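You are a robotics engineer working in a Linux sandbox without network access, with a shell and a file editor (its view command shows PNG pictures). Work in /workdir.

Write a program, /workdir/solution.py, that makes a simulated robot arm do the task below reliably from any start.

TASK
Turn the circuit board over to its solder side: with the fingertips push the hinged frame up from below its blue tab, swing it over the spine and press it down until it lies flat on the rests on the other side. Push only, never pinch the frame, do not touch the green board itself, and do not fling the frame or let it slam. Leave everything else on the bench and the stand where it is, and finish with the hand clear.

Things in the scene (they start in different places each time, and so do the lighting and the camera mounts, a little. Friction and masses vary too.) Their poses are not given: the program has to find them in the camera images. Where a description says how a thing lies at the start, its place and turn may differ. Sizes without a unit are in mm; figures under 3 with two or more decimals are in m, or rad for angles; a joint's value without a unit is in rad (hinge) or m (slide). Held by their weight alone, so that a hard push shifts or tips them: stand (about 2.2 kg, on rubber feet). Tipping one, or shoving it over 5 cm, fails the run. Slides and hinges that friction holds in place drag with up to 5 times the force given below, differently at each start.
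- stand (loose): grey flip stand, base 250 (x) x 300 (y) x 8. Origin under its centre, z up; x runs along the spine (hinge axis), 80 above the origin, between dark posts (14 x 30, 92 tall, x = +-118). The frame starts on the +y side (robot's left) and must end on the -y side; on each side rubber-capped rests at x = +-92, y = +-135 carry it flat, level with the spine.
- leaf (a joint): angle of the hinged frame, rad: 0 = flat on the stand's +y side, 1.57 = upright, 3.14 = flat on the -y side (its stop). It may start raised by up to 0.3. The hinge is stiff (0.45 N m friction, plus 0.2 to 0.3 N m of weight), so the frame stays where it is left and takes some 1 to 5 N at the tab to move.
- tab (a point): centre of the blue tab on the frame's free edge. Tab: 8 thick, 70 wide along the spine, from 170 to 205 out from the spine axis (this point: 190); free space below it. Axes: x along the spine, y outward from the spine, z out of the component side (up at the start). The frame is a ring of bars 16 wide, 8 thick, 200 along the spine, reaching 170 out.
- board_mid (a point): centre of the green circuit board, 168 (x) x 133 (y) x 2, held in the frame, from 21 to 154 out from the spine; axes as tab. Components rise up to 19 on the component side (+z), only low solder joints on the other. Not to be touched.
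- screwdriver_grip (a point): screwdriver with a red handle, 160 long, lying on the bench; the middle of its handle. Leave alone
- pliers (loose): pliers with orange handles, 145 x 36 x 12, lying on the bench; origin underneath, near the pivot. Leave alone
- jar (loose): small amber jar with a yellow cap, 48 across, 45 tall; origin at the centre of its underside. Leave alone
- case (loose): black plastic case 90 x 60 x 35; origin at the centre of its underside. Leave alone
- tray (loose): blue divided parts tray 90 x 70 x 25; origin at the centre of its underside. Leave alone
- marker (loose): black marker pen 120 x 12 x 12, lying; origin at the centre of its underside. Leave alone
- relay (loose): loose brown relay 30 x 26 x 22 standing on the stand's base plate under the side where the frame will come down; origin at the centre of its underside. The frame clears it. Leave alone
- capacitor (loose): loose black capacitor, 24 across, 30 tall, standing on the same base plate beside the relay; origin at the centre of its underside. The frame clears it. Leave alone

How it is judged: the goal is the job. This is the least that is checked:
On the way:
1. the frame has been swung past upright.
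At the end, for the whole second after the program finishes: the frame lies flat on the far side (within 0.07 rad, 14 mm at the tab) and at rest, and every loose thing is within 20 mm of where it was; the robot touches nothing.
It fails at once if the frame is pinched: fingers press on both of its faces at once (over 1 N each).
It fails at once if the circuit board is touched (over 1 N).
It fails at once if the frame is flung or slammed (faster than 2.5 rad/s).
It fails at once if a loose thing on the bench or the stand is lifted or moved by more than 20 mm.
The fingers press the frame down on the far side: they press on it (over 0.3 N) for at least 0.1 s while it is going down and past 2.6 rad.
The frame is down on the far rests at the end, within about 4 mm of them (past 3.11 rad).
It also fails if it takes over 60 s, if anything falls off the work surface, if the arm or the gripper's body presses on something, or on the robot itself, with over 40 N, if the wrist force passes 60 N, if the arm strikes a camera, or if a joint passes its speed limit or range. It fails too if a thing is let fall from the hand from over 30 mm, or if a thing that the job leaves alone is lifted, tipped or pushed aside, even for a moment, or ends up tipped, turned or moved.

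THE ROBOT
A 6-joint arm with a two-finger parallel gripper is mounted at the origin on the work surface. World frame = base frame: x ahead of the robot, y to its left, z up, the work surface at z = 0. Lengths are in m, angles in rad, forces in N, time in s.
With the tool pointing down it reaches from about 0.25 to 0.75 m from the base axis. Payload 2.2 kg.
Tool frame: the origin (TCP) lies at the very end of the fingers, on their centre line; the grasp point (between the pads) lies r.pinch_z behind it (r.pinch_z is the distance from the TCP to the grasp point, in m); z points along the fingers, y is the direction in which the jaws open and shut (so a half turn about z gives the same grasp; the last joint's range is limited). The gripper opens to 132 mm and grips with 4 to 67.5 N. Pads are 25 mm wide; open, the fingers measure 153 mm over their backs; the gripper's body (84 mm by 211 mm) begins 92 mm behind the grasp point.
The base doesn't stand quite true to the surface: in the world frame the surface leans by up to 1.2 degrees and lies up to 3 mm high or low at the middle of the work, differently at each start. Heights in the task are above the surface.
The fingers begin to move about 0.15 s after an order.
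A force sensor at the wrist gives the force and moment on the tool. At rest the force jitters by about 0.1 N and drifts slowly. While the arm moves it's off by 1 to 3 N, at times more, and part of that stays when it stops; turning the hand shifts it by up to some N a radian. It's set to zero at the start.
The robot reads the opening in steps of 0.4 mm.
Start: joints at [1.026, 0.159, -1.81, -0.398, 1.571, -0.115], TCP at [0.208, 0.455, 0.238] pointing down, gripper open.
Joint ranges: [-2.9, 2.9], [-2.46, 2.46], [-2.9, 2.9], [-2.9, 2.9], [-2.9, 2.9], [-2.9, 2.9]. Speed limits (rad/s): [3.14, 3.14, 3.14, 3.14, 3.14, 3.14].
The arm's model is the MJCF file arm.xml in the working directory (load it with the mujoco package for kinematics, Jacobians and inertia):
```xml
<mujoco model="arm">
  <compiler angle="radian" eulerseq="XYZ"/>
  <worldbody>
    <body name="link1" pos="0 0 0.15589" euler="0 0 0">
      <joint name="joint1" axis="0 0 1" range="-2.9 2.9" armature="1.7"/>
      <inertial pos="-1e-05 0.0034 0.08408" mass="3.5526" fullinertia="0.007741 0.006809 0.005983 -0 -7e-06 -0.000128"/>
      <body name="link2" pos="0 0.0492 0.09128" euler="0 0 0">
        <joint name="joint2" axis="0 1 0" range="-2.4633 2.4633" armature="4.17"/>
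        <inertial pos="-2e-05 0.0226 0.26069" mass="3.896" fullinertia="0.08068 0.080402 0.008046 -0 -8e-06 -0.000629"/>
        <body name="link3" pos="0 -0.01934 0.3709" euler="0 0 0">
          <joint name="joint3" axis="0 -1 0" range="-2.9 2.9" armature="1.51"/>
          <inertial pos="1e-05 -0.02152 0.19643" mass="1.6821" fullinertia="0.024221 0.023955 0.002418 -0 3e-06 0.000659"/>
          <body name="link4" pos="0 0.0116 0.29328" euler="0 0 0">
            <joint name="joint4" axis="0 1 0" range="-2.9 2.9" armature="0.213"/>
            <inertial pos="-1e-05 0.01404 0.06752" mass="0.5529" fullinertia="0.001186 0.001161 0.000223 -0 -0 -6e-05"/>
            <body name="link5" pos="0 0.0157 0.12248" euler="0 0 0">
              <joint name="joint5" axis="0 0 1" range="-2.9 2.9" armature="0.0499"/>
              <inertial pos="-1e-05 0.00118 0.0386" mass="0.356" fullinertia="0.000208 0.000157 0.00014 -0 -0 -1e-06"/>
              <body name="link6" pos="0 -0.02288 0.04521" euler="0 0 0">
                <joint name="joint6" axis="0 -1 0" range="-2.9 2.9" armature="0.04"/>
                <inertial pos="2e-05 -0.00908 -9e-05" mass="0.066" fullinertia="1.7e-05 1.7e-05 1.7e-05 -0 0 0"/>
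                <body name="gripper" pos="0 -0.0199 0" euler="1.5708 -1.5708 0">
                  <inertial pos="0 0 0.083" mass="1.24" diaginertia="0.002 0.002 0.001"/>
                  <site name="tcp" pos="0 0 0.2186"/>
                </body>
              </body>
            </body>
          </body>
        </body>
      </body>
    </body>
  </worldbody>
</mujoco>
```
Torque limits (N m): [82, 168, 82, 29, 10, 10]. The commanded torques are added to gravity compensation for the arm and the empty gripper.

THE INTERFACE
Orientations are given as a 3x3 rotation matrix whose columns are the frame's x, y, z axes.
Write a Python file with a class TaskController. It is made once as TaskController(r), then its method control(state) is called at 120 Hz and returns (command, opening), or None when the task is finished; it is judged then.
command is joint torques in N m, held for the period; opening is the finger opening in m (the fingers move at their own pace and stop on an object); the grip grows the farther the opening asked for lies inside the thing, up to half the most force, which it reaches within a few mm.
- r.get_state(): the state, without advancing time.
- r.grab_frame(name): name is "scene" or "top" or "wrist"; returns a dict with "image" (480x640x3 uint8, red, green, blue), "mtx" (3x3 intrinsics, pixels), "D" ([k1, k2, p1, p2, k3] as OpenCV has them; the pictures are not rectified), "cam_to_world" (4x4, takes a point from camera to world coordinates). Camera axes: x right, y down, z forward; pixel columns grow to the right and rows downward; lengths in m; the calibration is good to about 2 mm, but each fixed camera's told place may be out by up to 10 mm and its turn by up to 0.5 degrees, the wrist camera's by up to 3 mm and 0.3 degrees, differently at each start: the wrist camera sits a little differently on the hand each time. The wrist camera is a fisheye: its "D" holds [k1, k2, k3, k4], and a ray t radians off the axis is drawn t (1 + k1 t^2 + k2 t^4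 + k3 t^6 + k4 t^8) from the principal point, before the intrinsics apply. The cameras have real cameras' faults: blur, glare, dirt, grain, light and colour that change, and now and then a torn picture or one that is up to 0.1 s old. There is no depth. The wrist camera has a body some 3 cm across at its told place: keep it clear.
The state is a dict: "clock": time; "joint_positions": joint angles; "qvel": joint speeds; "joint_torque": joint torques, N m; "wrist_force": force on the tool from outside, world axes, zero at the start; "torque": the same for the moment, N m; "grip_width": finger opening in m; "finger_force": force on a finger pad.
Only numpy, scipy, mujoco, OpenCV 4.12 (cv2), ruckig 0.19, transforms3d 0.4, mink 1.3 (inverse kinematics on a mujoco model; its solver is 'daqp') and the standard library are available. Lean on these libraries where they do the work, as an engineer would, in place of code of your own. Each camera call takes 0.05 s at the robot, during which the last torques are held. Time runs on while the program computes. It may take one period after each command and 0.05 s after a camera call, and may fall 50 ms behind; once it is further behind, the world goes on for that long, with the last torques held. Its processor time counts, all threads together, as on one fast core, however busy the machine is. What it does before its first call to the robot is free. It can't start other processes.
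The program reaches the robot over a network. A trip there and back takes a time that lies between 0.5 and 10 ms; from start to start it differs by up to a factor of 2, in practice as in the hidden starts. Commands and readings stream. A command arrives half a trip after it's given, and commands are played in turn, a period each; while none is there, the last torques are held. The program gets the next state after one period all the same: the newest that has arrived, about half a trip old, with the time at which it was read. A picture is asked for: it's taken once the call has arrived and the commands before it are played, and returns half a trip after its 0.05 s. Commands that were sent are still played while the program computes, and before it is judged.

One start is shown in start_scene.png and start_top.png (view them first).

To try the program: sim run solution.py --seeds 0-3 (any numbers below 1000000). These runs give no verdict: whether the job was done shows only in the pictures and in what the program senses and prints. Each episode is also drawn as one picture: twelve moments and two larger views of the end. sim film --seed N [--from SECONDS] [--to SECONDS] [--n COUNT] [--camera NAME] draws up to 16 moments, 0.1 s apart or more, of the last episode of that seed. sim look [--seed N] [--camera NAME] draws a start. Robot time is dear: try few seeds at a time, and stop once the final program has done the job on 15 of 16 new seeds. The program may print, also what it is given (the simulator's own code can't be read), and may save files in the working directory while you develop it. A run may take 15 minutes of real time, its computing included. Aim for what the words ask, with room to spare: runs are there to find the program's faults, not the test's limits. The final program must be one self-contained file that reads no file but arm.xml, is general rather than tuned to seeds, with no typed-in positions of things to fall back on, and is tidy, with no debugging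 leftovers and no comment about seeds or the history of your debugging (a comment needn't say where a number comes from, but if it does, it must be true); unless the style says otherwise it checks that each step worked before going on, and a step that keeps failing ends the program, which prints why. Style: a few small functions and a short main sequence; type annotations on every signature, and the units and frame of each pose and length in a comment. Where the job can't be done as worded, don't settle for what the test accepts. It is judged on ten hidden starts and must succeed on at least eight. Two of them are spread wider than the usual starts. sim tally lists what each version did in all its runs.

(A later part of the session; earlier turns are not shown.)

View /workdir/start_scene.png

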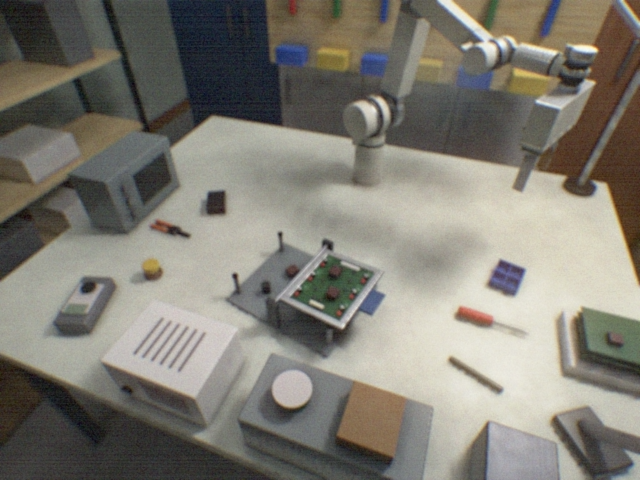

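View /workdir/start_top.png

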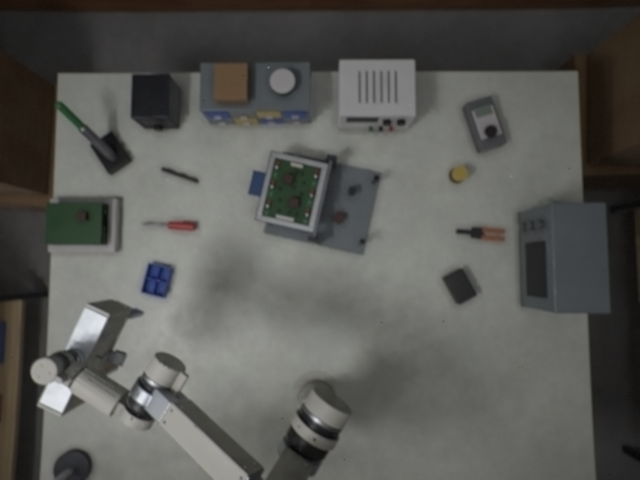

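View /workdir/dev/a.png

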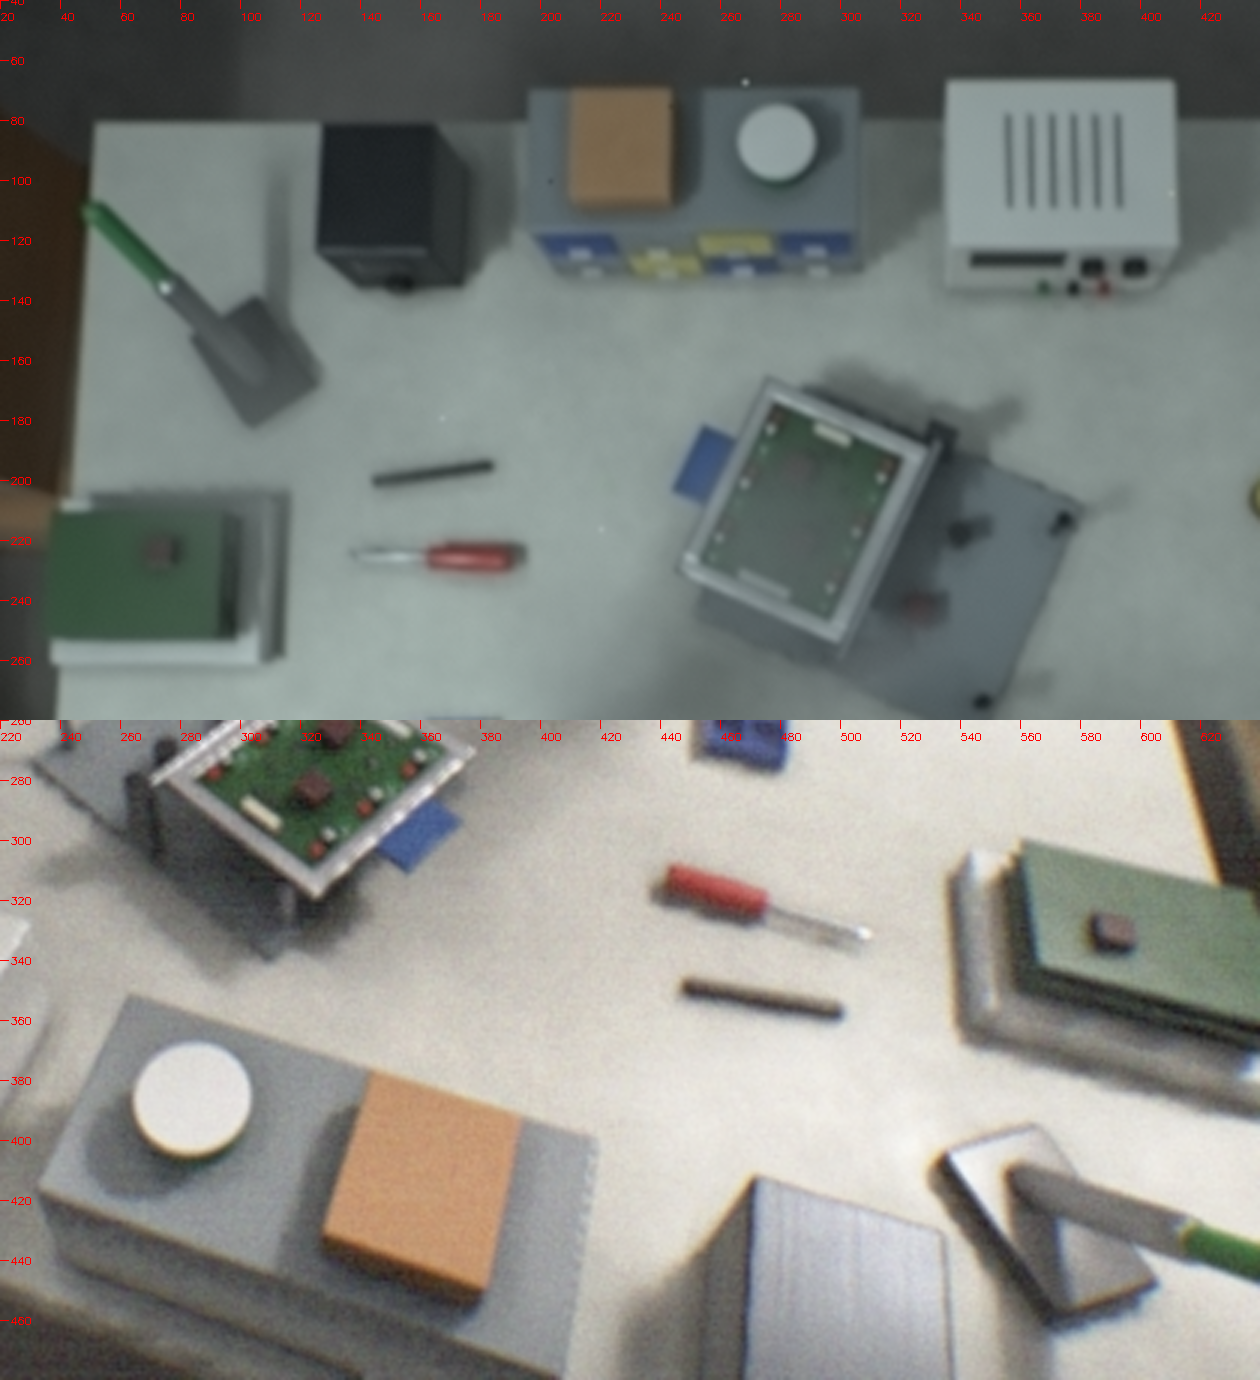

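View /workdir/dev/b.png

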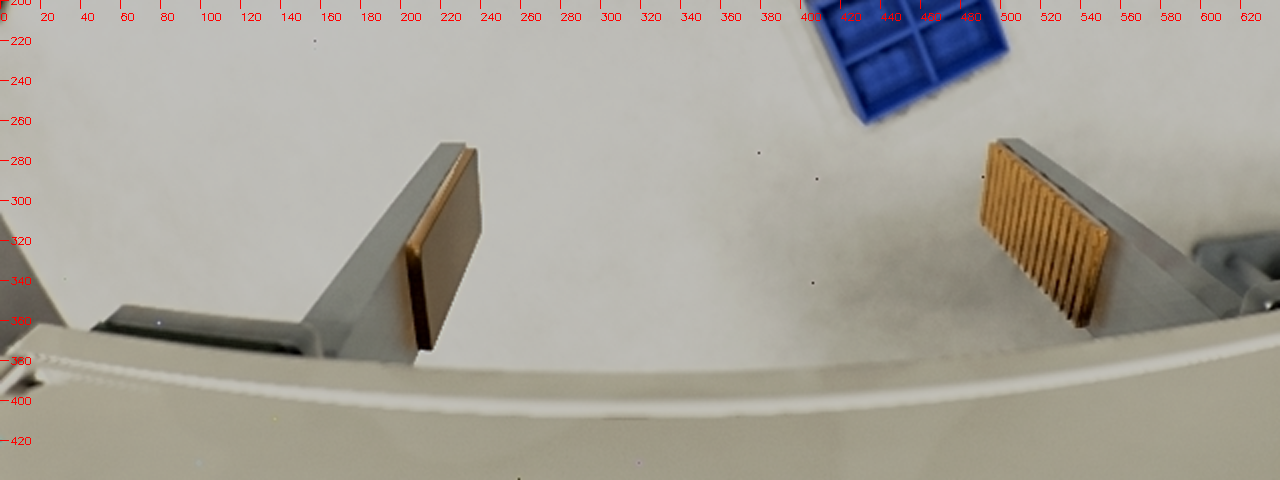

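```bash
cd /workdir; python - <<'E'
import pickle,cv2,numpy as np
np.set_printoptions(precision=3,suppress=True)
fr,log=pickle.load(open('dev/data/p_0.pkl','rb'))
def ray(f,p):
    u=(cv2.fisheye.undistortPoints if f['name']=='wrist' else cv2.undistortPoints)(np.array([[p]],float),f['mtx'],np.array(f['D']))[0,0]
    v=np.r_[u,1]; return f['cam_to_world'][:3,3],f['cam_to_world'][:3,:3]@v/np.linalg.norm(v),v
def tri(a,b):
    A=np.zeros((3,3));B=np.zeros(3)
    for f,p in ((fr[0],a),(fr[1],b)):
        o,d,_=ray(f,p);P=np.eye(3)-np.outer(d,d);A+=P;B+=P@o
    return np.linalg.solve(A,B)
for n,a,b in (('cab R',(307,117),(263,351)),('cab L',(194,117),(419,399)),('orange',(209,108),(394,392)),('orange2',(243,108),(344,376)),('can',(279,87),(284,386)),('black',(161,122),(472,412)),('black2',(125,122),(535,431)),('pcb',(93,252),(561,301)),('pcb2',(94,211),(566,342)),('iron',(75,135),(616,433)),('ironbase',(126,167),(535,407)),('psu',(335,122),(230,328)),('tab',(255,182),(356,311))): print(n,tri(a,b))
Rc=np.array([[-0.0005,-0.9718,-0.2358],[1,-0.0006,0.0003],[-0.0004,-0.2358,0.9718]]);pc=np.array([0.0751,-0.0239,-0.1977])
for p,ax,val in (((238,274),1,-.066),((241,315),1,-.066),((209,325),1,-.066),((216,374),1,-.066),((220,271),2,0),((494,271),1,.066),((490,310),1,.066),((551,318),1,.066),((540,363),1,.066),((509,269),2,0),((151,360),0,.0125),((340,386),0,.042),((62,352),2,-.097)):
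    v=Rc@ray(fr[2],p)[2]; print(p,(pc+v*(val-pc[ax])/v[ax])*1000)
E
```

```text
cab R [0.81  0.014 0.125]
cab L [0.812 0.319 0.136]
orange [0.826 0.272 0.16 ]
orange2 [0.825 0.182 0.158]
can [0.88  0.087 0.161]
black [0.802 0.412 0.129]
black2 [0.803 0.512 0.133]
pcb [0.45  0.604 0.1  ]
pcb2 [0.564 0.605 0.097]
iron [0.765 0.641 0.141]
ironbase [0.703 0.552 0.04 ]
psu [ 0.791 -0.063  0.137]
tab [0.637 0.16  0.1  ]
(238, 274) [  7.42  -66.      5.606]
(241, 315) [-16.129 -66.      6.373]
(209, 325) [  7.187 -66.    -56.041]
(216, 374) [-16.028 -66.    -54.3  ]
(220, 271) [ 10.772 -74.116   0.   ]
(494, 271) [11.562 66.    -4.896]
(490, 310) [-9.651 66.    -6.328]
(551, 318) [ 11.661  66.    -65.808]
(540, 363) [ -9.003  66.    -64.964]
(509, 269) [10.86  77.266  0.   ]
(151, 360) [ 12.5   -74.728 -93.881]
(340, 386) [  42.     -21.033 -148.105]
(62, 352) [  13.742 -106.071  -97.   ]
```

```bash
cd /workdir; cat > solution.py <<'E'
"""Turn the circuit board over by pushing its hinged frame across the spine.

The hand stays wide open with one finger above the other, so it cannot pinch. The lower
fingertip goes under the blue tab, follows the tab's arc and presses it onto the far rests.

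Lengths are in m, angles in rad, forces in N, times in s. A pose is a 4x4 matrix. Frames:
  world  the robot's base: x ahead, y left, z up
  stand  origin at the middle of the spine, x along it, y to the starting side, z up
  leaf   the stand frame turned about x by the hinge angle: y outward, z component side
  tool   origin between the fingertips, z along the fingers, y across the jaws
"""
from collections import deque
from collections.abc import Callable, Generator, Iterator
from typing import Any, NamedTuple

import cv2
import mink
import mujoco
import numpy as np
from ruckig import InputParameter, Ruckig, Trajectory
from scipy.interpolate import CubicSpline
from scipy.ndimage import gaussian_filter1d
from scipy.optimize import least_squares
from scipy.spatial.transform import Rotation

Array = np.ndarray
Motion = Generator[Array, None, Any]  # yields joint torques (N m), one set per period

# The stand. Rectangles are (half width in x, inner y, outer y, z of the face): m, leaf frame.
SPINE_HEIGHT = 0.080  # m above the bench
BOARD = (0.084, 0.021, 0.154, 0.001)
TAB = (0.035, 0.170, 0.205, 0.004)
MOST_RAISED = 0.3  # rad, the highest the frame starts

# The hand: m, tool frame.
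OPENING = 0.132
FINGER_HALF_WIDTH = 0.0125  # along x
FINGER_HALF_THICKNESS = 0.005  # along y
LOWER_TIP = np.array([0.0, -OPENING / 2 - FINGER_HALF_THICKNESS, 0.0])

# The push.
PUSH_RADIUS = 0.187  # m, leaf y of the fingertip
PUSH_DEPTH = 0.006  # m, the fingertip's centre behind the leaf's mid-plane while it pushes
STANDBY_RADIUS = 0.235  # m, leaf y of the fingertip as it comes down beside the tab
TAB_GAP = 0.009  # m between finger and tab as the finger slides under
HOVER = 0.12  # m of world z gained before and after the push
PITCH = np.radians([20.0, 65.0])  # fingers below the horizontal, at the start and at the end
PRESS_FROM, PRESS_TO = 2.9, np.pi + 0.1  # rad of hinge angle over which the rests are sought
SWING_RATE, PRESS_RATE = 0.55, 0.1  # rad/s of hinge angle
BUMP_FORCE, JAM_FORCE, SEAT_FORCE = 10.0, 25.0, 6.0  # N of change in the wrist force

# Looking.
VIEW_HEIGHT = 0.26  # m, world z of the fingertips
VIEW_SETBACK = 0.075  # m of stand x by which the fingers stay behind the board's centre
VIEW_SHIFT = 0.05  # m of stand y to each side of the leaf's middle, for two viewpoints
FLAT_WITHIN = 0.05  # rad
TRIES = 3

# The servo.
PERIOD = 1 / 120
BANDWIDTH, DAMPING, INTEGRAL_RATE = 22.0, 0.8, 4.0  # rad/s, ratio, 1/s
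JOINT_FRICTION = np.array([5.0, 9.5, 4.5, 1.3, 0.45, 0.9])  # N m
TORQUE_LIMIT = np.array([82.0, 168.0, 82.0, 29.0, 10.0, 10.0])  # N m
JOINT_RATE = 1.1  # rad/s


class StepFailed(Exception):
    """A step did not work; the message says why."""


def make_pose(position: Array, axes: str, angles: list[float]) -> Array:
    """Pose from a position (m) and Euler angles (rad), both in the parent frame."""
    pose = np.eye(4)
    pose[:3, :3] = Rotation.from_euler(axes, angles).as_matrix()
    pose[:3, 3] = position
    return pose


def transform(pose: Array, points: Array) -> Array:
    """Points (m) taken from the pose's own frame to its parent frame."""
    return points @ pose[:3, :3].T + pose[:3, 3]


class Stand(NamedTuple):
    """Middle of the spine (m, world), its yaw and slope, and the hinge angle (rad)."""
    x: float
    y: float
    z: float
    yaw: float
    slope: float
    angle: float

    def to_world(self, points: Array, angle: float | None = None) -> Array:
        """Leaf points (m) in the world, with the hinge as seen or at the angle given."""
        turns = [self.yaw, self.slope, self.angle if angle is None else angle]
        return transform(make_pose(np.array(self[:3]), "ZYX", turns), np.asarray(points))


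# ---------------------------------------------------------------- seeing

class Picture:
    """A calibrated picture, reduced to how green and how blue each pixel is."""

    def __init__(self, robot: Any, camera: str) -> None:
        frame = robot.grab_frame(camera)
        self.lens = cv2.fisheye if camera == "wrist" else cv2
        self.matrix, self.distortion = np.array(frame["mtx"]), np.array(frame["D"], float)
        self.world_to_camera = np.linalg.inv(frame["cam_to_world"])  # pose, m
        image = cv2.GaussianBlur(frame["image"].astype(np.float32), (0, 0), 1.0)
        image /= np.median(image[::8, ::8], axis=(0, 1)) + 1  # most of the bench is grey
        red, green, blue = cv2.split(image)
        self.brightness = (red + green + blue) / 3
        self.colour = {BOARD: green - (red + blue) / 2, TAB: blue - (red + green) / 2}

    def project(self, points: Array) -> Array:
        """Pixels (column, row) of world points (m)."""
        local = transform(self.world_to_camera, points).reshape(1, -1, 3)
        pixels, _ = self.lens.projectPoints(
            local, np.zeros(3), np.zeros(3), self.matrix, self.distortion)
        return pixels.reshape(*points.shape[:-1], 2)


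def sample(image: Array, pixels: Array) -> Array:
    """Image values on a grid of pixels, zero outside the image."""
    return cv2.remap(image, pixels.astype(np.float32), None, cv2.INTER_LINEAR)


def contrast_kernel(part: tuple, yaw: float, cell: float) -> Array:
    """Filter for 'this part minus its surround', centred on the board; cell: m per pixel."""
    half_width, inner, outer, _ = part
    dx, dy = np.mgrid[-40:41, -40:41] * cell  # m, world
    x = np.cos(yaw) * dx + np.sin(yaw) * dy  # m, leaf
    y = np.cos(yaw) * dy - np.sin(yaw) * dx + (BOARD[1] + BOARD[2]) / 2
    outside = np.maximum(abs(x) - half_width, np.maximum(inner - y, y - outer))
    body, surround = outside <= 0, (outside > 0) & (outside < 0.016)
    return body / body.sum() - surround / surround.sum()


def spot_stand(picture: Picture) -> Stand:
    """Rough place of the stand: the best green board with a blue tab on its left edge."""
    cell, angle = 0.004, MOST_RAISED / 2  # m, rad
    x, y = np.mgrid[0.15:0.85:cell, -0.6:0.6:cell]  # m, world: the bench in front of the arm
    maps = {}
    for part in (BOARD, TAB):
        z = SPINE_HEIGHT + np.sin(angle) * (part[1] + part[2]) / 2  # m, world
        pixels = picture.project(np.dstack([x, y, np.full_like(x, z)]))
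        saturation = picture.colour[part] / (picture.brightness + 0.1)
        maps[part] = sample(np.clip(saturation, 0, 0.4), pixels)
    yaws = np.radians(np.arange(-72, 73, 4))
    scores = np.array([
        np.prod([cv2.filter2D(image, -1, contrast_kernel(part, yaw, cell)).clip(0)
                 for part, image in maps.items()], axis=0) for yaw in yaws])
    best, row, column = np.unravel_index(scores.argmax(), scores.shape)
    if scores.max() < 0.003:
        raise StepFailed("no green board with a blue tab is in sight")
    yaw, reach = yaws[best], (BOARD[1] + BOARD[2]) / 2
    return Stand(x[row, column] + reach * np.sin(yaw), y[row, column] - reach * np.cos(yaw),
                 SPINE_HEIGHT, yaw, 0.0, angle)


def outline(part: tuple, facing: float) -> tuple[Array, Array]:
    """Points (m) round one face of a part and their outward normals, in the leaf frame."""
    half_width, inner, outer, z = part
    corners = np.array([[-half_width, inner], [half_width, inner],
                        [half_width, outer], [-half_width, outer]])
    points = np.vstack([np.linspace(corners[k - 1], corners[k], 16)[2:-2] for k in range(4)])
    normals = np.repeat([[-1.0, 0, 0], [0, -1, 0], [1, 0, 0], [0, 1, 0]], 12, axis=0)
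    return np.c_[points, np.full(len(points), z * facing)], normals


def edge_misfit(picture: Picture, part: tuple, stand: Stand,
                search: float) -> Callable[[Stand], Array]:
    """Find a part's edges within `search` (m) of where the stand puts them.

    Returns the function that gives any stand's misfit to those edges, in pixels.
    """
    points, normals = outline(part, np.sign(np.cos(stand.angle)))
    offsets = np.arange(-search, search, 0.0004)  # m, outward in the leaf's plane
    lines = picture.project(stand.to_world(points[:, None] + offsets[:, None] * normals[:, None]))
    fall = -gaussian_filter1d(sample(picture.colour[part], lines), 2, axis=1, order=1)
    edges = lines[np.arange(len(lines)), fall.argmax(axis=1)]
    across = lines[:, -1] - lines[:, 0]
    across /= np.linalg.norm(across, axis=1, keepdims=True)
    return lambda guess: ((picture.project(guess.to_world(points)) - edges) * across).sum(axis=1)


def fit_stand(pictures: list[Picture], stand: Stand) -> Stand:
    """Refine a rough stand until the board's and the tab's outlines lie on the pictures."""
    for search in (0.020, 0.012, 0.006, 0.004):  # m
        misfits = [edge_misfit(picture, part, stand, search)
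                   for picture in pictures for part in (BOARD, TAB)]

        def residuals(values: Array) -> Array:
            guess = Stand(*values)
            level = [(guess.z - SPINE_HEIGHT) / 0.005, guess.slope / 0.02]
            return np.concatenate([misfit(guess) for misfit in misfits] + [level])

        stand = Stand(*least_squares(residuals, stand, loss="cauchy", f_scale=search * 200,
                                     x_scale=[1, 1, 1, 8, 8, 8], max_nfev=12).x)
    support = np.array([np.mean(abs(misfit(stand)) < 1.5) for misfit in misfits])
    board, tab = support.reshape(-1, 2).mean(axis=0)
    print(f"seen: spine ({stand.x:.4f}, {stand.y:.4f}, {stand.z:.4f}) m, yaw {stand.yaw:.3f}, "
          f"hinge {stand.angle:.3f} rad; outline found: board {board:.0%}, tab {tab:.0%}")
    if min(board, tab) < 0.45 or abs(stand.z - SPINE_HEIGHT) > 0.015:
        raise StepFailed("the board's outline does not fit the wrist pictures")
    return stand


# ---------------------------------------------------------------- moving

class Arm:
    """Kinematics and a joint servo that follows paths while it watches the wrist force."""

    def __init__(self) -> None:
        self.model = mujoco.MjModel.from_xml_path("arm.xml")
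        self.data = mujoco.MjData(self.model)
        self.solver = mink.Configuration(self.model)
        self.task = mink.FrameTask("tcp", "site", position_cost=1.0, orientation_cost=0.3)
        self.limits = [mink.ConfigurationLimit(self.model, min_distance_from_limits=0.1)]
        self.q, self.qvel, self.integral = np.zeros((3, 6))  # rad, rad/s, N m
        self.goal: Array | None = None  # rad, the joint angles last asked for
        self.forces: deque[Array] = deque(maxlen=5)  # N, world

    def sense(self, state: dict) -> None:
        self.q, self.qvel = np.array(state["joint_positions"]), np.array(state["qvel"])
        self.forces.append(np.array(state["wrist_force"]))
        if self.goal is None:
            self.goal = self.q

    def force(self) -> Array:
        """Smoothed force on the tool (N, world)."""
        return np.mean(self.forces, axis=0)

    def tool_pose(self, q: Array) -> Array:
        """Pose of the tool (m, world) at the joint angles q."""
        self.solver.update(q)
        return self.solver.get_transform_frame_to_world("tcp", "site").as_matrix()

    def solve(self, pose: Array, q: Array) -> Array:
        """Joint angles near q that put the tool at the pose (m, world)."""
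        self.solver.update(q)
        self.task.set_target(mink.SE3.from_matrix(pose))
        for _ in range(40):
            if np.linalg.norm(self.task.compute_error(self.solver)) < 2e-5:
                return self.solver.q
            step = mink.solve_ik(self.solver, [self.task], 1.0, "daqp", 1e-6, limits=self.limits)
            self.solver.integrate_inplace(step, min(1.0, 0.3 / (abs(step).max() + 1e-9)))
        raise StepFailed(f"the arm cannot reach {pose[:3, 3].round(3)}")

    def plan(self, pose_at: Callable[[float], Array], knots: Array, q: Array) -> CubicSpline:
        """Joint path through the tool poses (m, world) at the knots, starting near q."""
        return CubicSpline(knots, [q := self.solve(pose_at(knot), q) for knot in knots])

    def servo(self, q: Array, qvel: Array, qacc: Array) -> Array:
        """Torques (N m) that track the given joint angles, speeds and accelerations."""
        self.goal = q
        self.data.qpos[:] = self.q
        mujoco.mj_forward(self.model, self.data)
        spring, drive = np.zeros((2, 6))
        mujoco.mj_mulM(self.model, self.data, spring, BANDWIDTH ** 2 * (q - self.q))
        mujoco.mj_mulM(self.model, self.data, drive,
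                       qacc + 2 * DAMPING * BANDWIDTH * (qvel - self.qvel))
        self.integral = np.clip(self.integral + INTEGRAL_RATE * PERIOD * spring,
                                -TORQUE_LIMIT / 2, TORQUE_LIMIT / 2)
        torque = spring + drive + self.integral + JOINT_FRICTION * np.tanh(qvel / 0.01)
        return np.clip(torque, -TORQUE_LIMIT, TORQUE_LIMIT)

    def hold(self, seconds: float) -> Motion:
        for _ in range(round(seconds / PERIOD)):
            yield self.servo(self.goal, np.zeros(6), np.zeros(6))

    def park(self) -> Motion:
        """Settle, then leave the arm to its joint friction: safe for pictures and planning."""
        yield from self.hold(0.15)
        self.integral = np.zeros(6)
        for _ in range(6):
            yield np.zeros(6)

    def follow(self, path: CubicSpline, start: float, end: float, rate: float,
               stop: Callable[[], bool]) -> Motion:
        """Run along a path at up to `rate`; returns where `stop` ended it, or else None."""
        rate = min(rate, JOINT_RATE / (abs(path(np.linspace(start, end), 1)).max() + 1e-9))
        for s, speed, acceleration in timing(start, end, rate):
            slope = path(s, 1)
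            yield self.servo(path(s), slope * speed, slope * acceleration + path(s, 2) * speed ** 2)
            if stop():
                return s
        return None

    def force_watch(self, limit: float) -> Callable[[], bool]:
        """A test of whether the wrist force has changed by more than `limit` (N) since now."""
        before = self.force()
        return lambda: np.linalg.norm(self.force() - before) > limit

    def move(self, target: Array, speed: float = 0.3) -> Motion:
        """Straight move to a tool pose (m, world) at `speed` (m/s); backs out of a bump."""
        start = self.tool_pose(self.goal)
        shift = target[:3, 3] - start[:3, 3]  # m, world
        turn = Rotation.from_matrix(target[:3, :3] @ start[:3, :3].T).as_rotvec()

        def pose_at(s: float) -> Array:
            pose = start.copy()
            pose[:3, :3] = Rotation.from_rotvec(s * turn).as_matrix() @ start[:3, :3]
            pose[:3, 3] += s * shift
            return pose

        path = self.plan(pose_at, np.linspace(0, 1, 9), self.goal)
        rate = speed / (np.linalg.norm(shift) + 1e-3)
        bump = yield from self.follow(path, 0, 1, rate, self.force_watch(BUMP_FORCE))
        if bump is not None:
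            yield from self.follow(path, bump, 0, rate, lambda: False)
        yield from self.park()
        if bump is not None:
            raise StepFailed(f"the hand met something on its way to {target[:3, 3].round(3)}")


def timing(start: float, end: float, rate: float) -> Iterator[tuple[float, float, float]]:
    """Position, speed and acceleration of a smooth rest-to-rest move, one per period."""
    request, trajectory = InputParameter(1), Trajectory(1)
    request.current_position, request.target_position = [start], [end]
    request.max_velocity, request.max_acceleration = [rate], [2.5 * rate]
    request.max_jerk = [15 * rate]
    Ruckig(1).calculate(request, trajectory)
    for time in np.arange(0, trajectory.duration + PERIOD, PERIOD):
        yield tuple(value[0] for value in trajectory.at_time(min(time, trajectory.duration)))


# ---------------------------------------------------------------- the job

def hand_pose(point: Array, heading: float, pitch: float) -> Array:
    """Tool pose at a point (m, world), jaws in a vertical plane and the camera to the front.

    At heading 0 the fingers point along world -y, tilted down by `pitch`.
    """
    return make_pose(point, "ZX", [heading, np.pi / 2 + pitch])


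def hand_heading(stand: Stand) -> float:
    """Square to the tab, unless that puts the wrist beyond it as seen from the robot."""
    x, y, _ = stand.to_world([0, PUSH_RADIUS, 0], 0.0)  # m, world
    return float(np.clip(np.arctan2(y, x) - 0.15, stand.yaw, stand.yaw + 0.9))


def push_pose(stand: Stand, angle: float, radius: float = PUSH_RADIUS, lift: float = 0.0) -> Array:
    """Tool pose (m, world) with the lower fingertip behind the tab at a hinge angle.

    `radius` is the fingertip's leaf y and `lift` is added to its world z (m).
    """
    share = np.sin(angle / 2) ** 2
    tip = stand.to_world([0, radius, -PUSH_DEPTH], angle) + [0, 0, lift]  # m, world
    pose = hand_pose(tip, hand_heading(stand), PITCH[0] + share * (PITCH[1] - PITCH[0]))
    pose[:3, 3] = transform(pose, -LOWER_TIP)
    return pose


def entry_angle(stand: Stand) -> float:
    """The angle on the push's arc at which the sloping finger just clears the tab."""
    skew = hand_heading(stand) - stand.yaw
    overlap = (TAB[2] - PUSH_RADIUS + FINGER_HALF_WIDTH * np.sin(skew)) / np.cos(skew)  # m
    top = overlap * np.tan(PITCH[0]) + FINGER_HALF_THICKNESS - PUSH_DEPTH  # m, leaf z
    return stand.angle - (top + TAB[3] + TAB_GAP) / PUSH_RADIUS


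def look(robot: Any, arm: Arm, stand: Stand) -> Motion:
    """Take two wrist pictures from above the leaf; returns the stand fitted to them."""
    pictures = []
    for shift in (VIEW_SHIFT, -VIEW_SHIFT):
        x, y, _ = stand.to_world([-VIEW_SETBACK, TAB[2] / 2 + shift, 0])  # m, world
        yield from arm.move(hand_pose(np.array([x, y, VIEW_HEIGHT]), stand.yaw, np.pi / 2))
        pictures.append(Picture(robot, "wrist"))
    return fit_stand(pictures, stand)


def locate(robot: Any, arm: Arm, camera: str) -> Motion:
    """Find the stand in a fixed camera, then measure it from close by; returns it."""
    yield from arm.park()
    stand = yield from look(robot, arm, spot_stand(Picture(robot, camera)))
    if not -0.1 < stand.angle < MOST_RAISED + 0.2:
        raise StepFailed(f"the frame seems to stand at {stand.angle:.2f} rad")
    return stand


def reach_under(arm: Arm, stand: Stand) -> Motion:
    """Come down beside the tab and slide the lower fingertip under it."""
    angle = entry_angle(stand)
    yield from arm.move(push_pose(stand, angle, STANDBY_RADIUS, HOVER))
    yield from arm.move(push_pose(stand, angle, STANDBY_RADIUS), 0.12)
    yield from arm.move(push_pose(stand, angle), 0.05)


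def swing(arm: Arm, stand: Stand) -> Motion:
    """Carry the frame over the spine and press it down until the rests push back."""
    start = entry_angle(stand)
    arc = arm.plan(lambda angle: push_pose(stand, angle),
                   np.linspace(start, PRESS_TO, 24), arm.goal)
    jam = yield from arm.follow(arc, start, PRESS_FROM, SWING_RATE, arm.force_watch(JAM_FORCE))
    if jam is not None:
        raise StepFailed(f"the frame jammed at {jam:.2f} rad")
    pushes: list[float] = []  # N, world z

    def seated() -> bool:
        pushes.append(arm.force()[2])
        return pushes[-1] > np.median(pushes) + SEAT_FORCE

    end = yield from arm.follow(arc, PRESS_FROM, PRESS_TO, PRESS_RATE, seated)
    print(f"pressed: {end}")
    yield from arm.hold(0.2)
    yield from arm.follow(arc, end or PRESS_TO, PRESS_FROM, SWING_RATE / 2, lambda: False)
    yield from arm.park()
    yield from arm.move(push_pose(stand, PRESS_FROM, lift=HOVER))


def turn_board(robot: Any, arm: Arm) -> Motion:
    """The main sequence."""
    try:
        stand = yield from locate(robot, arm, "top")
        yield from reach_under(arm, stand)
        yield from swing(arm, stand)
        yield from look(robot, arm, stand._replace(angle=np.pi))
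    except StepFailed as failure:
        print(f"stopped: {failure}")


class TaskController:
    def __init__(self, r: Any) -> None:
        self.arm = Arm()
        self.job = turn_board(r, self.arm)

    def control(self, state: dict) -> tuple[Array, float] | None:
        self.arm.sense(state)
        torque = next(self.job, None)
        return None if torque is None else (torque, OPENING)
E
cat > dev/offline.py <<'E'
import sys,pickle,time; sys.path.insert(0,'.')
from solution import *
np.set_printoptions(precision=3,suppress=True,linewidth=170)
class R:
    def __init__(s,f): s.f=f
    def grab_frame(s,n): return s.f
def pic(f): return Picture(R(f),f['name'])
def draw(f,st):
    im=f['image'][...,::-1].copy(); p=pic(f)
    for part in (BOARD,TAB):
        for u in p.project(st.to_world(outline(part,np.sign(np.cos(st.angle)))[0])): cv2.circle(im,(int(u[0]*16),int(u[1]*16)),16,(0,0,255),-1,cv2.LINE_AA,4)
    return im
if __name__=='__main__':
    fr,_=pickle.load(open('dev/data/p_0.pkl','rb'))
    t=time.process_time(); s=spot_stand(pic(fr[0])); print(np.array(s),time.process_time()-t); print(np.array(spot_stand(pic(fr[1]))))
    t=time.process_time(); st=fit_stand([pic(fr[4]),pic(fr[5])],s); print(time.process_time()-t)
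    fit_stand([pic(fr[4])],s); fit_stand([pic(fr[3]),pic(fr[4])],s)
    out=[]; S=[]
    for k in range(36):
        f=dict(fr[0]); f['image']=cv2.imread(f'dev/looks/top_{k}.png')[...,::-1]
        s=spot_stand(pic(f)); S.append(s); out.append(draw(f,s)[120:320,190:440])
    print(np.array(S)[:,[0,1,3]].T); pickle.dump([tuple(s) for s in S],open('dev/stands.pkl','wb'))
    cv2.imwrite('dev/a.png',np.vstack([np.hstack(out[i*6:i*6+6]) for i in range(6)]))
    cv2.imwrite('dev/b.png',np.hstack([draw(fr[4],st),draw(fr[5],st)]))
E
python dev/offline.py
```

View /workdir/dev/a.png

View /workdir/dev/b.png

```text
[ 0.526 -0.012  0.08  -0.419  0.     0.15 ] 0.317231912
[ 0.513 -0.005  0.08  -0.489  0.     0.15 ]
seen: spine (0.5198, -0.0128, 0.0824) m, yaw -0.422, hinge 0.002 rad; outline found: board 65%, tab 88%
0.14391469400000023
seen: spine (0.5217, -0.0127, 0.0813) m, yaw -0.424, hinge -0.013 rad; outline found: board 88%, tab 100%
seen: spine (0.5210, -0.0133, 0.0828) m, yaw -0.420, hinge -0.005 rad; outline found: board 74%, tab 100%
[[ 0.526  0.586  0.572  0.572  0.542  0.534  0.44   0.588  0.6    0.604  0.532  0.472  0.466  0.592  0.532  0.569  0.44   0.469  0.548  0.541  0.474  0.548  0.562
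   0.508  0.47   0.562  0.466  0.558  0.514  0.452  0.55   0.56   0.632  0.504  0.462  0.55 ]
 [-0.012  0.117 -0.074  0.001 -0.099 -0.079 -0.091  0.105  0.181 -0.019 -0.058 -0.035  0.128  0.089 -0.102  0.107  0.009 -0.121  0.049 -0.053  0.069  0.102 -0.067
   0.113  0.029 -0.111 -0.159 -0.02   0.113  0.078  0.024 -0.179 -0.087  0.101  0.049 -0.112]
 [-0.419  0.14  -0.349  0.07  -0.698  0.    -0.07   0.07   0.07   0.07  -0.349 -0.07   0.279 -0.07   0.349 -0.489  0.07  -0.489 -0.07  -0.489 -0.14  -0.349 -0.14
  -0.07   0.14   0.14   0.14  -0.279  0.14   0.349  0.     0.07   0.07   0.07  -0.14   0.279]]
```

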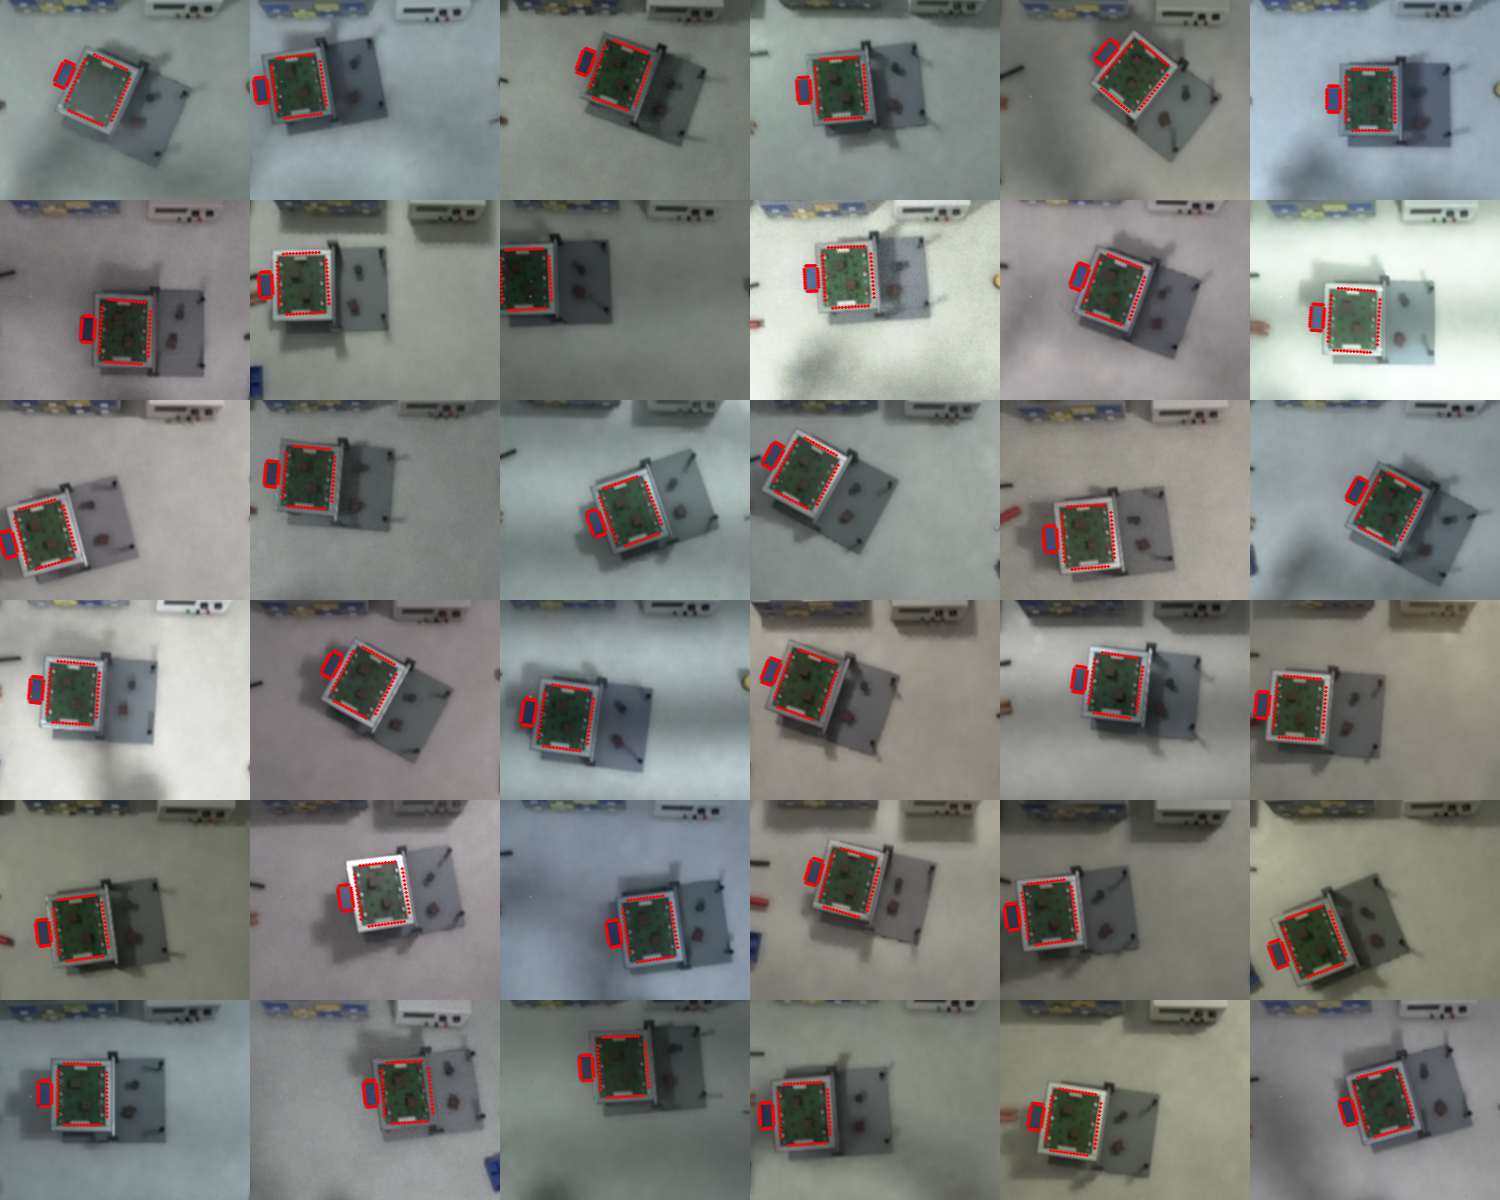

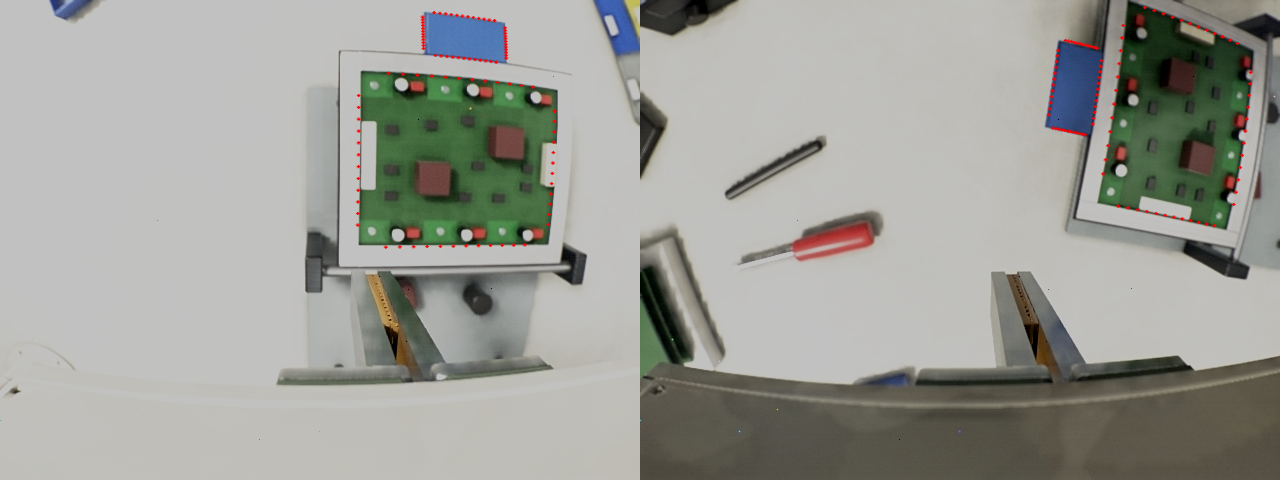

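```bash
cd /workdir; cat > dev/clear.py <<'E'
import sys,pickle; sys.path.insert(0,'.')
import solution as S, numpy as np, mujoco
np.set_printoptions(precision=3,suppress=True,linewidth=170)
x=open('arm.xml').read()
def add(after,g):
    global x; i=x.index('/>',x.index(after))+2; x=x[:i]+g+x[i:]
add('name="tcp"','<geom name="body" type="box" size=".042 .1055 .048" pos="0 0 .067"/><geom name="cam" type="sphere" size=".02" pos=".075 -.024 .021"/><geom name="flo" type="box" size=".0125 .005 .052" pos="0 -.071 .1666"/><geom name="fup" type="box" size=".0125 .005 .052" pos="0 .071 .1666"/>')
add('name="joint5"','<geom name="l5" type="capsule" size=".042" fromto="0 .02 .045 0 -.03 .045"/>')
add('name="joint4"','<geom name="l4" type="capsule" size=".04" fromto="0 .0157 0 0 .0157 .12"/><geom name="j4" type="capsule" size=".05" fromto="0 -.04 0 0 .04 0"/>')
add('name="joint3"','<geom name="l3" type="capsule" size=".045" fromto="0 -.03 0 0 -.03 .29"/>')
add('name="joint2"','<geom name="l2" type="capsule" size=".055" fromto="0 .03 0 0 .03 .37"/>')
def box(n,lo,hi): lo,hi=np.array(lo),np.array(hi); return f'<geom name="{n}" type="box" pos="{" ".join(map(str,(lo+hi)/2))}" size="{" ".join(map(str,(hi-lo)/2))}"/>'
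env=box('cab',(.8,.01,0),(.95,.32,.165))+box('black',(.785,.41,0),(.93,.52,.135))+box('psu',(.775,-.28,0),(.95,-.06,.14))+box('pcb',(.44,.595,0),(.58,.8,.105))+box('pcbt',(.42,.56,0),(.6,.8,.05))+box('ironb',(.66,.55,0),(.79,.68,.03))+'<geom name="iron" type="capsule" size=".018" fromto=".71 .59 .03 .8 .7 .2"/>'+box('osc',(.25,-.8,0),(.56,-.56,.19))+box('table',(-.2,-.9,-.05),(1,.9,0))+'<geom name="base" type="cylinder" size=".08 .16" pos="0 0 .16"/>'
env+='<body name="leaf" mocap="true">'+box('frame',(-.1,0,-.004),(.1,.17,.004))+box('board',(-.084,.021,-.004),(.084,.154,.02))+box('tab',(-.035,.17,-.004),(.035,.205,.004))+'</body><body name="st" mocap="true">'+box('posts',(-.125,-.015,-.08),(.125,.015,.012))+box('rests',(-.1,-.142,-.08),(.1,.142,-.004))+'</body>'
x=x.replace('<worldbody>','<worldbody>'+env)
m=mujoco.MjModel.from_xml_string(x); d=mujoco.MjData(m); arm=S.Arm()
H=['body','cam','flo','fup','l5','l4','j4','l3']; E=['cab','black','psu','pcb','pcbt','ironb','iron','osc','table','base','frame','board','tab','posts','rests','l2']
def check(st):
    q=np.array([1.026,0.159,-1.81,-0.398,1.571,-0.115]); P=[]
    def line(T):
        A=P[-1][0] if P else arm.tool_pose(q); w=S.Rotation.from_matrix(T[:3,:3]@A[:3,:3].T).as_rotvec()
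        for s in np.linspace(0,1,6)[1:]:
            B=A.copy(); B[:3,:3]=S.Rotation.from_rotvec(s*w).as_matrix()@A[:3,:3]; B[:3,3]+=s*(T-A)[:3,3]; P.append((B,ang,False))
    def view(s):
        for sh in (S.VIEW_SHIFT,-S.VIEW_SHIFT):
            a,b,_=s.to_world([-S.VIEW_SETBACK,S.TAB[2]/2+sh,0]); line(S.hand_pose(np.array([a,b,S.VIEW_HEIGHT]),s.yaw,np.pi/2))
    ang=st.angle; view(st); e=S.entry_angle(st)
    for T in (S.push_pose(st,e,S.STANDBY_RADIUS,S.HOVER),S.push_pose(st,e,S.STANDBY_RADIUS),S.push_pose(st,e)): line(T)
    for a in np.linspace(e,np.pi,30): P.append((S.push_pose(st,a),max(a,st.angle),True))
    ang=np.pi; P.append((S.push_pose(st,S.PRESS_FROM),ang,False)); line(S.push_pose(st,S.PRESS_FROM,lift=S.HOVER)); view(st._replace(angle=np.pi))
    out={}; Q=[]
    for T,a,c in P:
        q=arm.solve(T,q); Q.append(q); d.qpos[:]=q; d.mocap_pos[:]=st[:3]
        d.mocap_quat[0]=S.Rotation.from_euler('ZYX',[st.yaw,0,a]).as_quat()[[3,0,1,2]]; d.mocap_quat[1]=S.Rotation.from_euler('ZYX',[st.yaw,0,0]).as_quat()[[3,0,1,2]]
        mujoco.mj_kinematics(m,d)
        for h in H:
            for e in E:
                if (c and h=='flo' and e in('tab','frame','board')) or (e=='l2' and h in('l3',)): continue
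                v=mujoco.mj_geomDistance(m,d,m.geom(h).id,m.geom(e).id,.08,None)
                if v!=0: out[h,e]=min(out.get((h,e),1),v)
    return out,np.array(Q)
if __name__=='__main__':
    exec(' '.join(sys.argv[1:]))
    rng=np.random.default_rng(0)
    L=[S.Stand(*s)._replace(angle=.3*(i%2)) for i,s in enumerate(pickle.load(open('dev/stands.pkl','rb')))]
    L+=[S.Stand(a,b,.08,c,0,0) for a in (.42,.62) for b in (-.18,.18) for c in (-.65,-.3,0,.45)]
    worst={}; QQ=[]
    for i,st in enumerate(L):
        try: o,Q=check(st)
        except S.StepFailed as f: print(i,np.array(st),f); continue
        QQ.append(Q)
        bad={k:round(v*1000) for k,v in o.items() if v<.025 and not (k[0]=='flo' and k[1] in('tab','frame','board') and v>.006)}
        if bad or Q[:,2].max()>-.55: print(i,np.array(st),bad,'elbow',Q[:,2].max().round(2))
        for k,v in o.items(): worst[k]=min(worst.get(k,1),round(v*1000)/1000)
    Q=np.vstack(QQ); print(Q.min(0),Q.max(0)); print({k:v for k,v in worst.items() if v<.06})
E
python dev/clear.py; echo; python dev/clear.py 'S.PITCH=np.radians([28,65]);S.STANDBY_RADIUS=.228'
```

```text
0 [ 0.526 -0.012  0.08  -0.419  0.     0.   ] {} elbow -0.43
1 [0.586 0.117 0.08  0.14  0.    0.3  ] the arm cannot reach [0.562 0.323 0.306]
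2 [ 0.572 -0.074  0.08  -0.349  0.     0.   ] the arm cannot reach [0.652 0.12  0.235]
4 [ 0.542 -0.099  0.08  -0.698  0.     0.   ] the arm cannot reach [0.689 0.055 0.232]
7 [0.588 0.105 0.08  0.07  0.    0.3  ] the arm cannot reach [0.58  0.312 0.306]
8 [0.6   0.181 0.08  0.07  0.    0.   ] the arm cannot reach [0.594 0.391 0.235]
9 [ 0.604 -0.019  0.08   0.07   0.     0.3  ] {} elbow -0.31
13 [ 0.592  0.089  0.08  -0.07   0.     0.3  ] the arm cannot reach [0.615 0.296 0.305]
15 [ 0.569  0.107  0.08  -0.489  0.     0.3  ] the arm cannot reach [0.653 0.268 0.292]
19 [ 0.541 -0.053  0.08  -0.489  0.     0.3  ] the arm cannot reach [0.651 0.127 0.303]
21 [ 0.548  0.102  0.08  -0.349  0.     0.3  ] the arm cannot reach [0.634 0.296 0.302]
23 [ 0.508  0.113  0.08  -0.07   0.     0.3  ] {} elbow -0.35
27 [ 0.558 -0.02   0.08  -0.279  0.     0.3  ] the arm cannot reach [0.624 0.178 0.305]
39 [ 0.42 -0.18  0.08  0.45  0.    0.  ] the arm cannot reach [ 0.35  -0.035  0.122]
40 [ 0.42  0.18  0.08 -0.65  0.    0.  ] the arm cannot reach [0.566 0.34  0.225]
41 [ 0.42  0.18  0.08 -0.3   0.    0.  ] {('body', 'pcb'): 7, ('body', 'pcbt'): 12} elbow -0.69
44 [ 0.62 -0.18  0.08 -0.65  0.    0.  ] the arm cannot reach [ 0.723 -0.034  0.239]
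45 [ 0.62 -0.18  0.08 -0.3   0.    0.  ] the arm cannot reach [0.685 0.019 0.236]
48 [ 0.62  0.18  0.08 -0.65  0.    0.  ] the arm cannot reach [0.662 0.296 0.246]
49 [ 0.62  0.18  0.08 -0.3   0.    0.  ] the arm cannot reach [0.644 0.328 0.243]
50 [0.62 0.18 0.08 0.   0.   0.  ] the arm cannot reach [0.612 0.359 0.24 ]
51 [0.62 0.18 0.08 0.45 0.   0.  ] {('body', 'pcb'): 9, ('body', 'pcbt'): 24} elbow -0.5
[-0.919 -0.418 -2.611 -1.99   0.358 -1.045] [ 1.159  1.123 -0.305  1.127  1.571  1.037]
{('body', 'pcb'): 0.007, ('body', 'pcbt'): 0.012, ('body', 'table'): 0.046, ('body', 'frame'): 0.051, ('body', 'tab'): 0.059, ('cam', 'pcb'): 0.03, ('flo', 'table'): 0.037, ('flo', 'frame'): 0.019, ('flo', 'board'): 0.03, ('flo', 'tab'): 0.007, ('flo', 'rests'): 0.032, ('fup', 'psu'): 0.027, ('l5', 'pcb'): 0.055, ('l4', 'l2'): 0.055, ('j4', 'base'): 0.048, ('j4', 'l2'): 0.043, ('l3', 'base'): 0.049}

2 [ 0.572 -0.074  0.08  -0.349  0.     0.   ] {('flo', 'tab'): 6} elbow -0.72
4 [ 0.542 -0.099  0.08  -0.698  0.     0.   ] {('cam', 'cab'): 8, ('flo', 'tab'): 5} elbow -0.53
7 [0.588 0.105 0.08  0.07  0.    0.3  ] {} elbow -0.46
8 [0.6   0.181 0.08  0.07  0.    0.   ] {('body', 'pcb'): 1, ('flo', 'tab'): 6} elbow -0.03
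10 [ 0.532 -0.058  0.08  -0.349  0.     0.   ] {('flo', 'tab'): 6} elbow -0.95
13 [ 0.592  0.089  0.08  -0.07   0.     0.3  ] the arm cannot reach [0.617 0.282 0.295]
15 [ 0.569  0.107  0.08  -0.489  0.     0.3  ] the arm cannot reach [0.652 0.257 0.282]
18 [ 0.548  0.049  0.08  -0.07   0.     0.   ] {('flo', 'tab'): 6} elbow -0.95
19 [ 0.541 -0.053  0.08  -0.489  0.     0.3  ] {} elbow -0.48
20 [ 0.474  0.069  0.08  -0.14   0.     0.   ] {('flo', 'tab'): 6} elbow -1.18
21 [ 0.548  0.102  0.08  -0.349  0.     0.3  ] the arm cannot reach [0.635 0.282 0.29 ]
34 [ 0.462  0.049  0.08  -0.14   0.     0.   ] {('flo', 'tab'): 6} elbow -1.26
36 [ 0.42 -0.18  0.08 -0.65  0.    0.  ] {('flo', 'tab'): 6} elbow -1.29
39 [ 0.42 -0.18  0.08  0.45  0.    0.  ] the arm cannot reach [ 0.34  -0.014  0.111]
40 [ 0.42  0.18  0.08 -0.65  0.    0.  ] {('j4', 'base'): 6, ('j4', 'l2'): 17, ('l3', 'base'): 11} elbow -0.42
41 [ 0.42  0.18  0.08 -0.3   0.    0.  ] {('body', 'pcb'): 15} elbow -1.02
42 [0.42 0.18 0.08 0.   0.   0.  ] {('flo', 'tab'): 5} elbow -1.19
44 [ 0.62 -0.18  0.08 -0.65  0.    0.  ] the arm cannot reach [ 0.75  -0.034  0.225]
45 [ 0.62 -0.18  0.08 -0.3   0.    0.  ] {('cam', 'cab'): 3} elbow -0.48
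48 [ 0.62  0.18  0.08 -0.65  0.    0.  ] the arm cannot reach [0.66  0.29  0.241]
49 [ 0.62  0.18  0.08 -0.3   0.    0.  ] the arm cannot reach [0.671 0.341 0.229]
50 [0.62 0.18 0.08 0.   0.   0.  ] the arm cannot reach [0.633 0.374 0.226]
51 [0.62 0.18 0.08 0.45 0.   0.  ] {('body', 'pcb'): 21, ('fup', 'psu'): 9} elbow -0.86
[-0.919 -0.489 -2.711 -1.875  0.499 -1.045] [ 1.112  1.253 -0.034  0.884  1.571  1.203]
{('body', 'cab'): 0.043, ('body', 'pcb'): 0.001, ('body', 'pcbt'): 0.03, ('body', 'table'): 0.05, ('body', 'frame'): 0.036, ('body', 'board'): 0.046, ('body', 'tab'): 0.046, ('cam', 'cab'): 0.003, ('cam', 'pcb'): 0.052, ('flo', 'table'): 0.026, ('flo', 'frame'): 0.022, ('flo', 'board'): 0.032, ('flo', 'tab'): 0.005, ('flo', 'rests'): 0.029, ('fup', 'psu'): 0.009, ('fup', 'board'): 0.054, ('l4', 'base'): 0.027, ('l4', 'l2'): 0.029, ('j4', 'base'): 0.006, ('j4', 'l2'): 0.017, ('l3', 'base'): 0.011}
```

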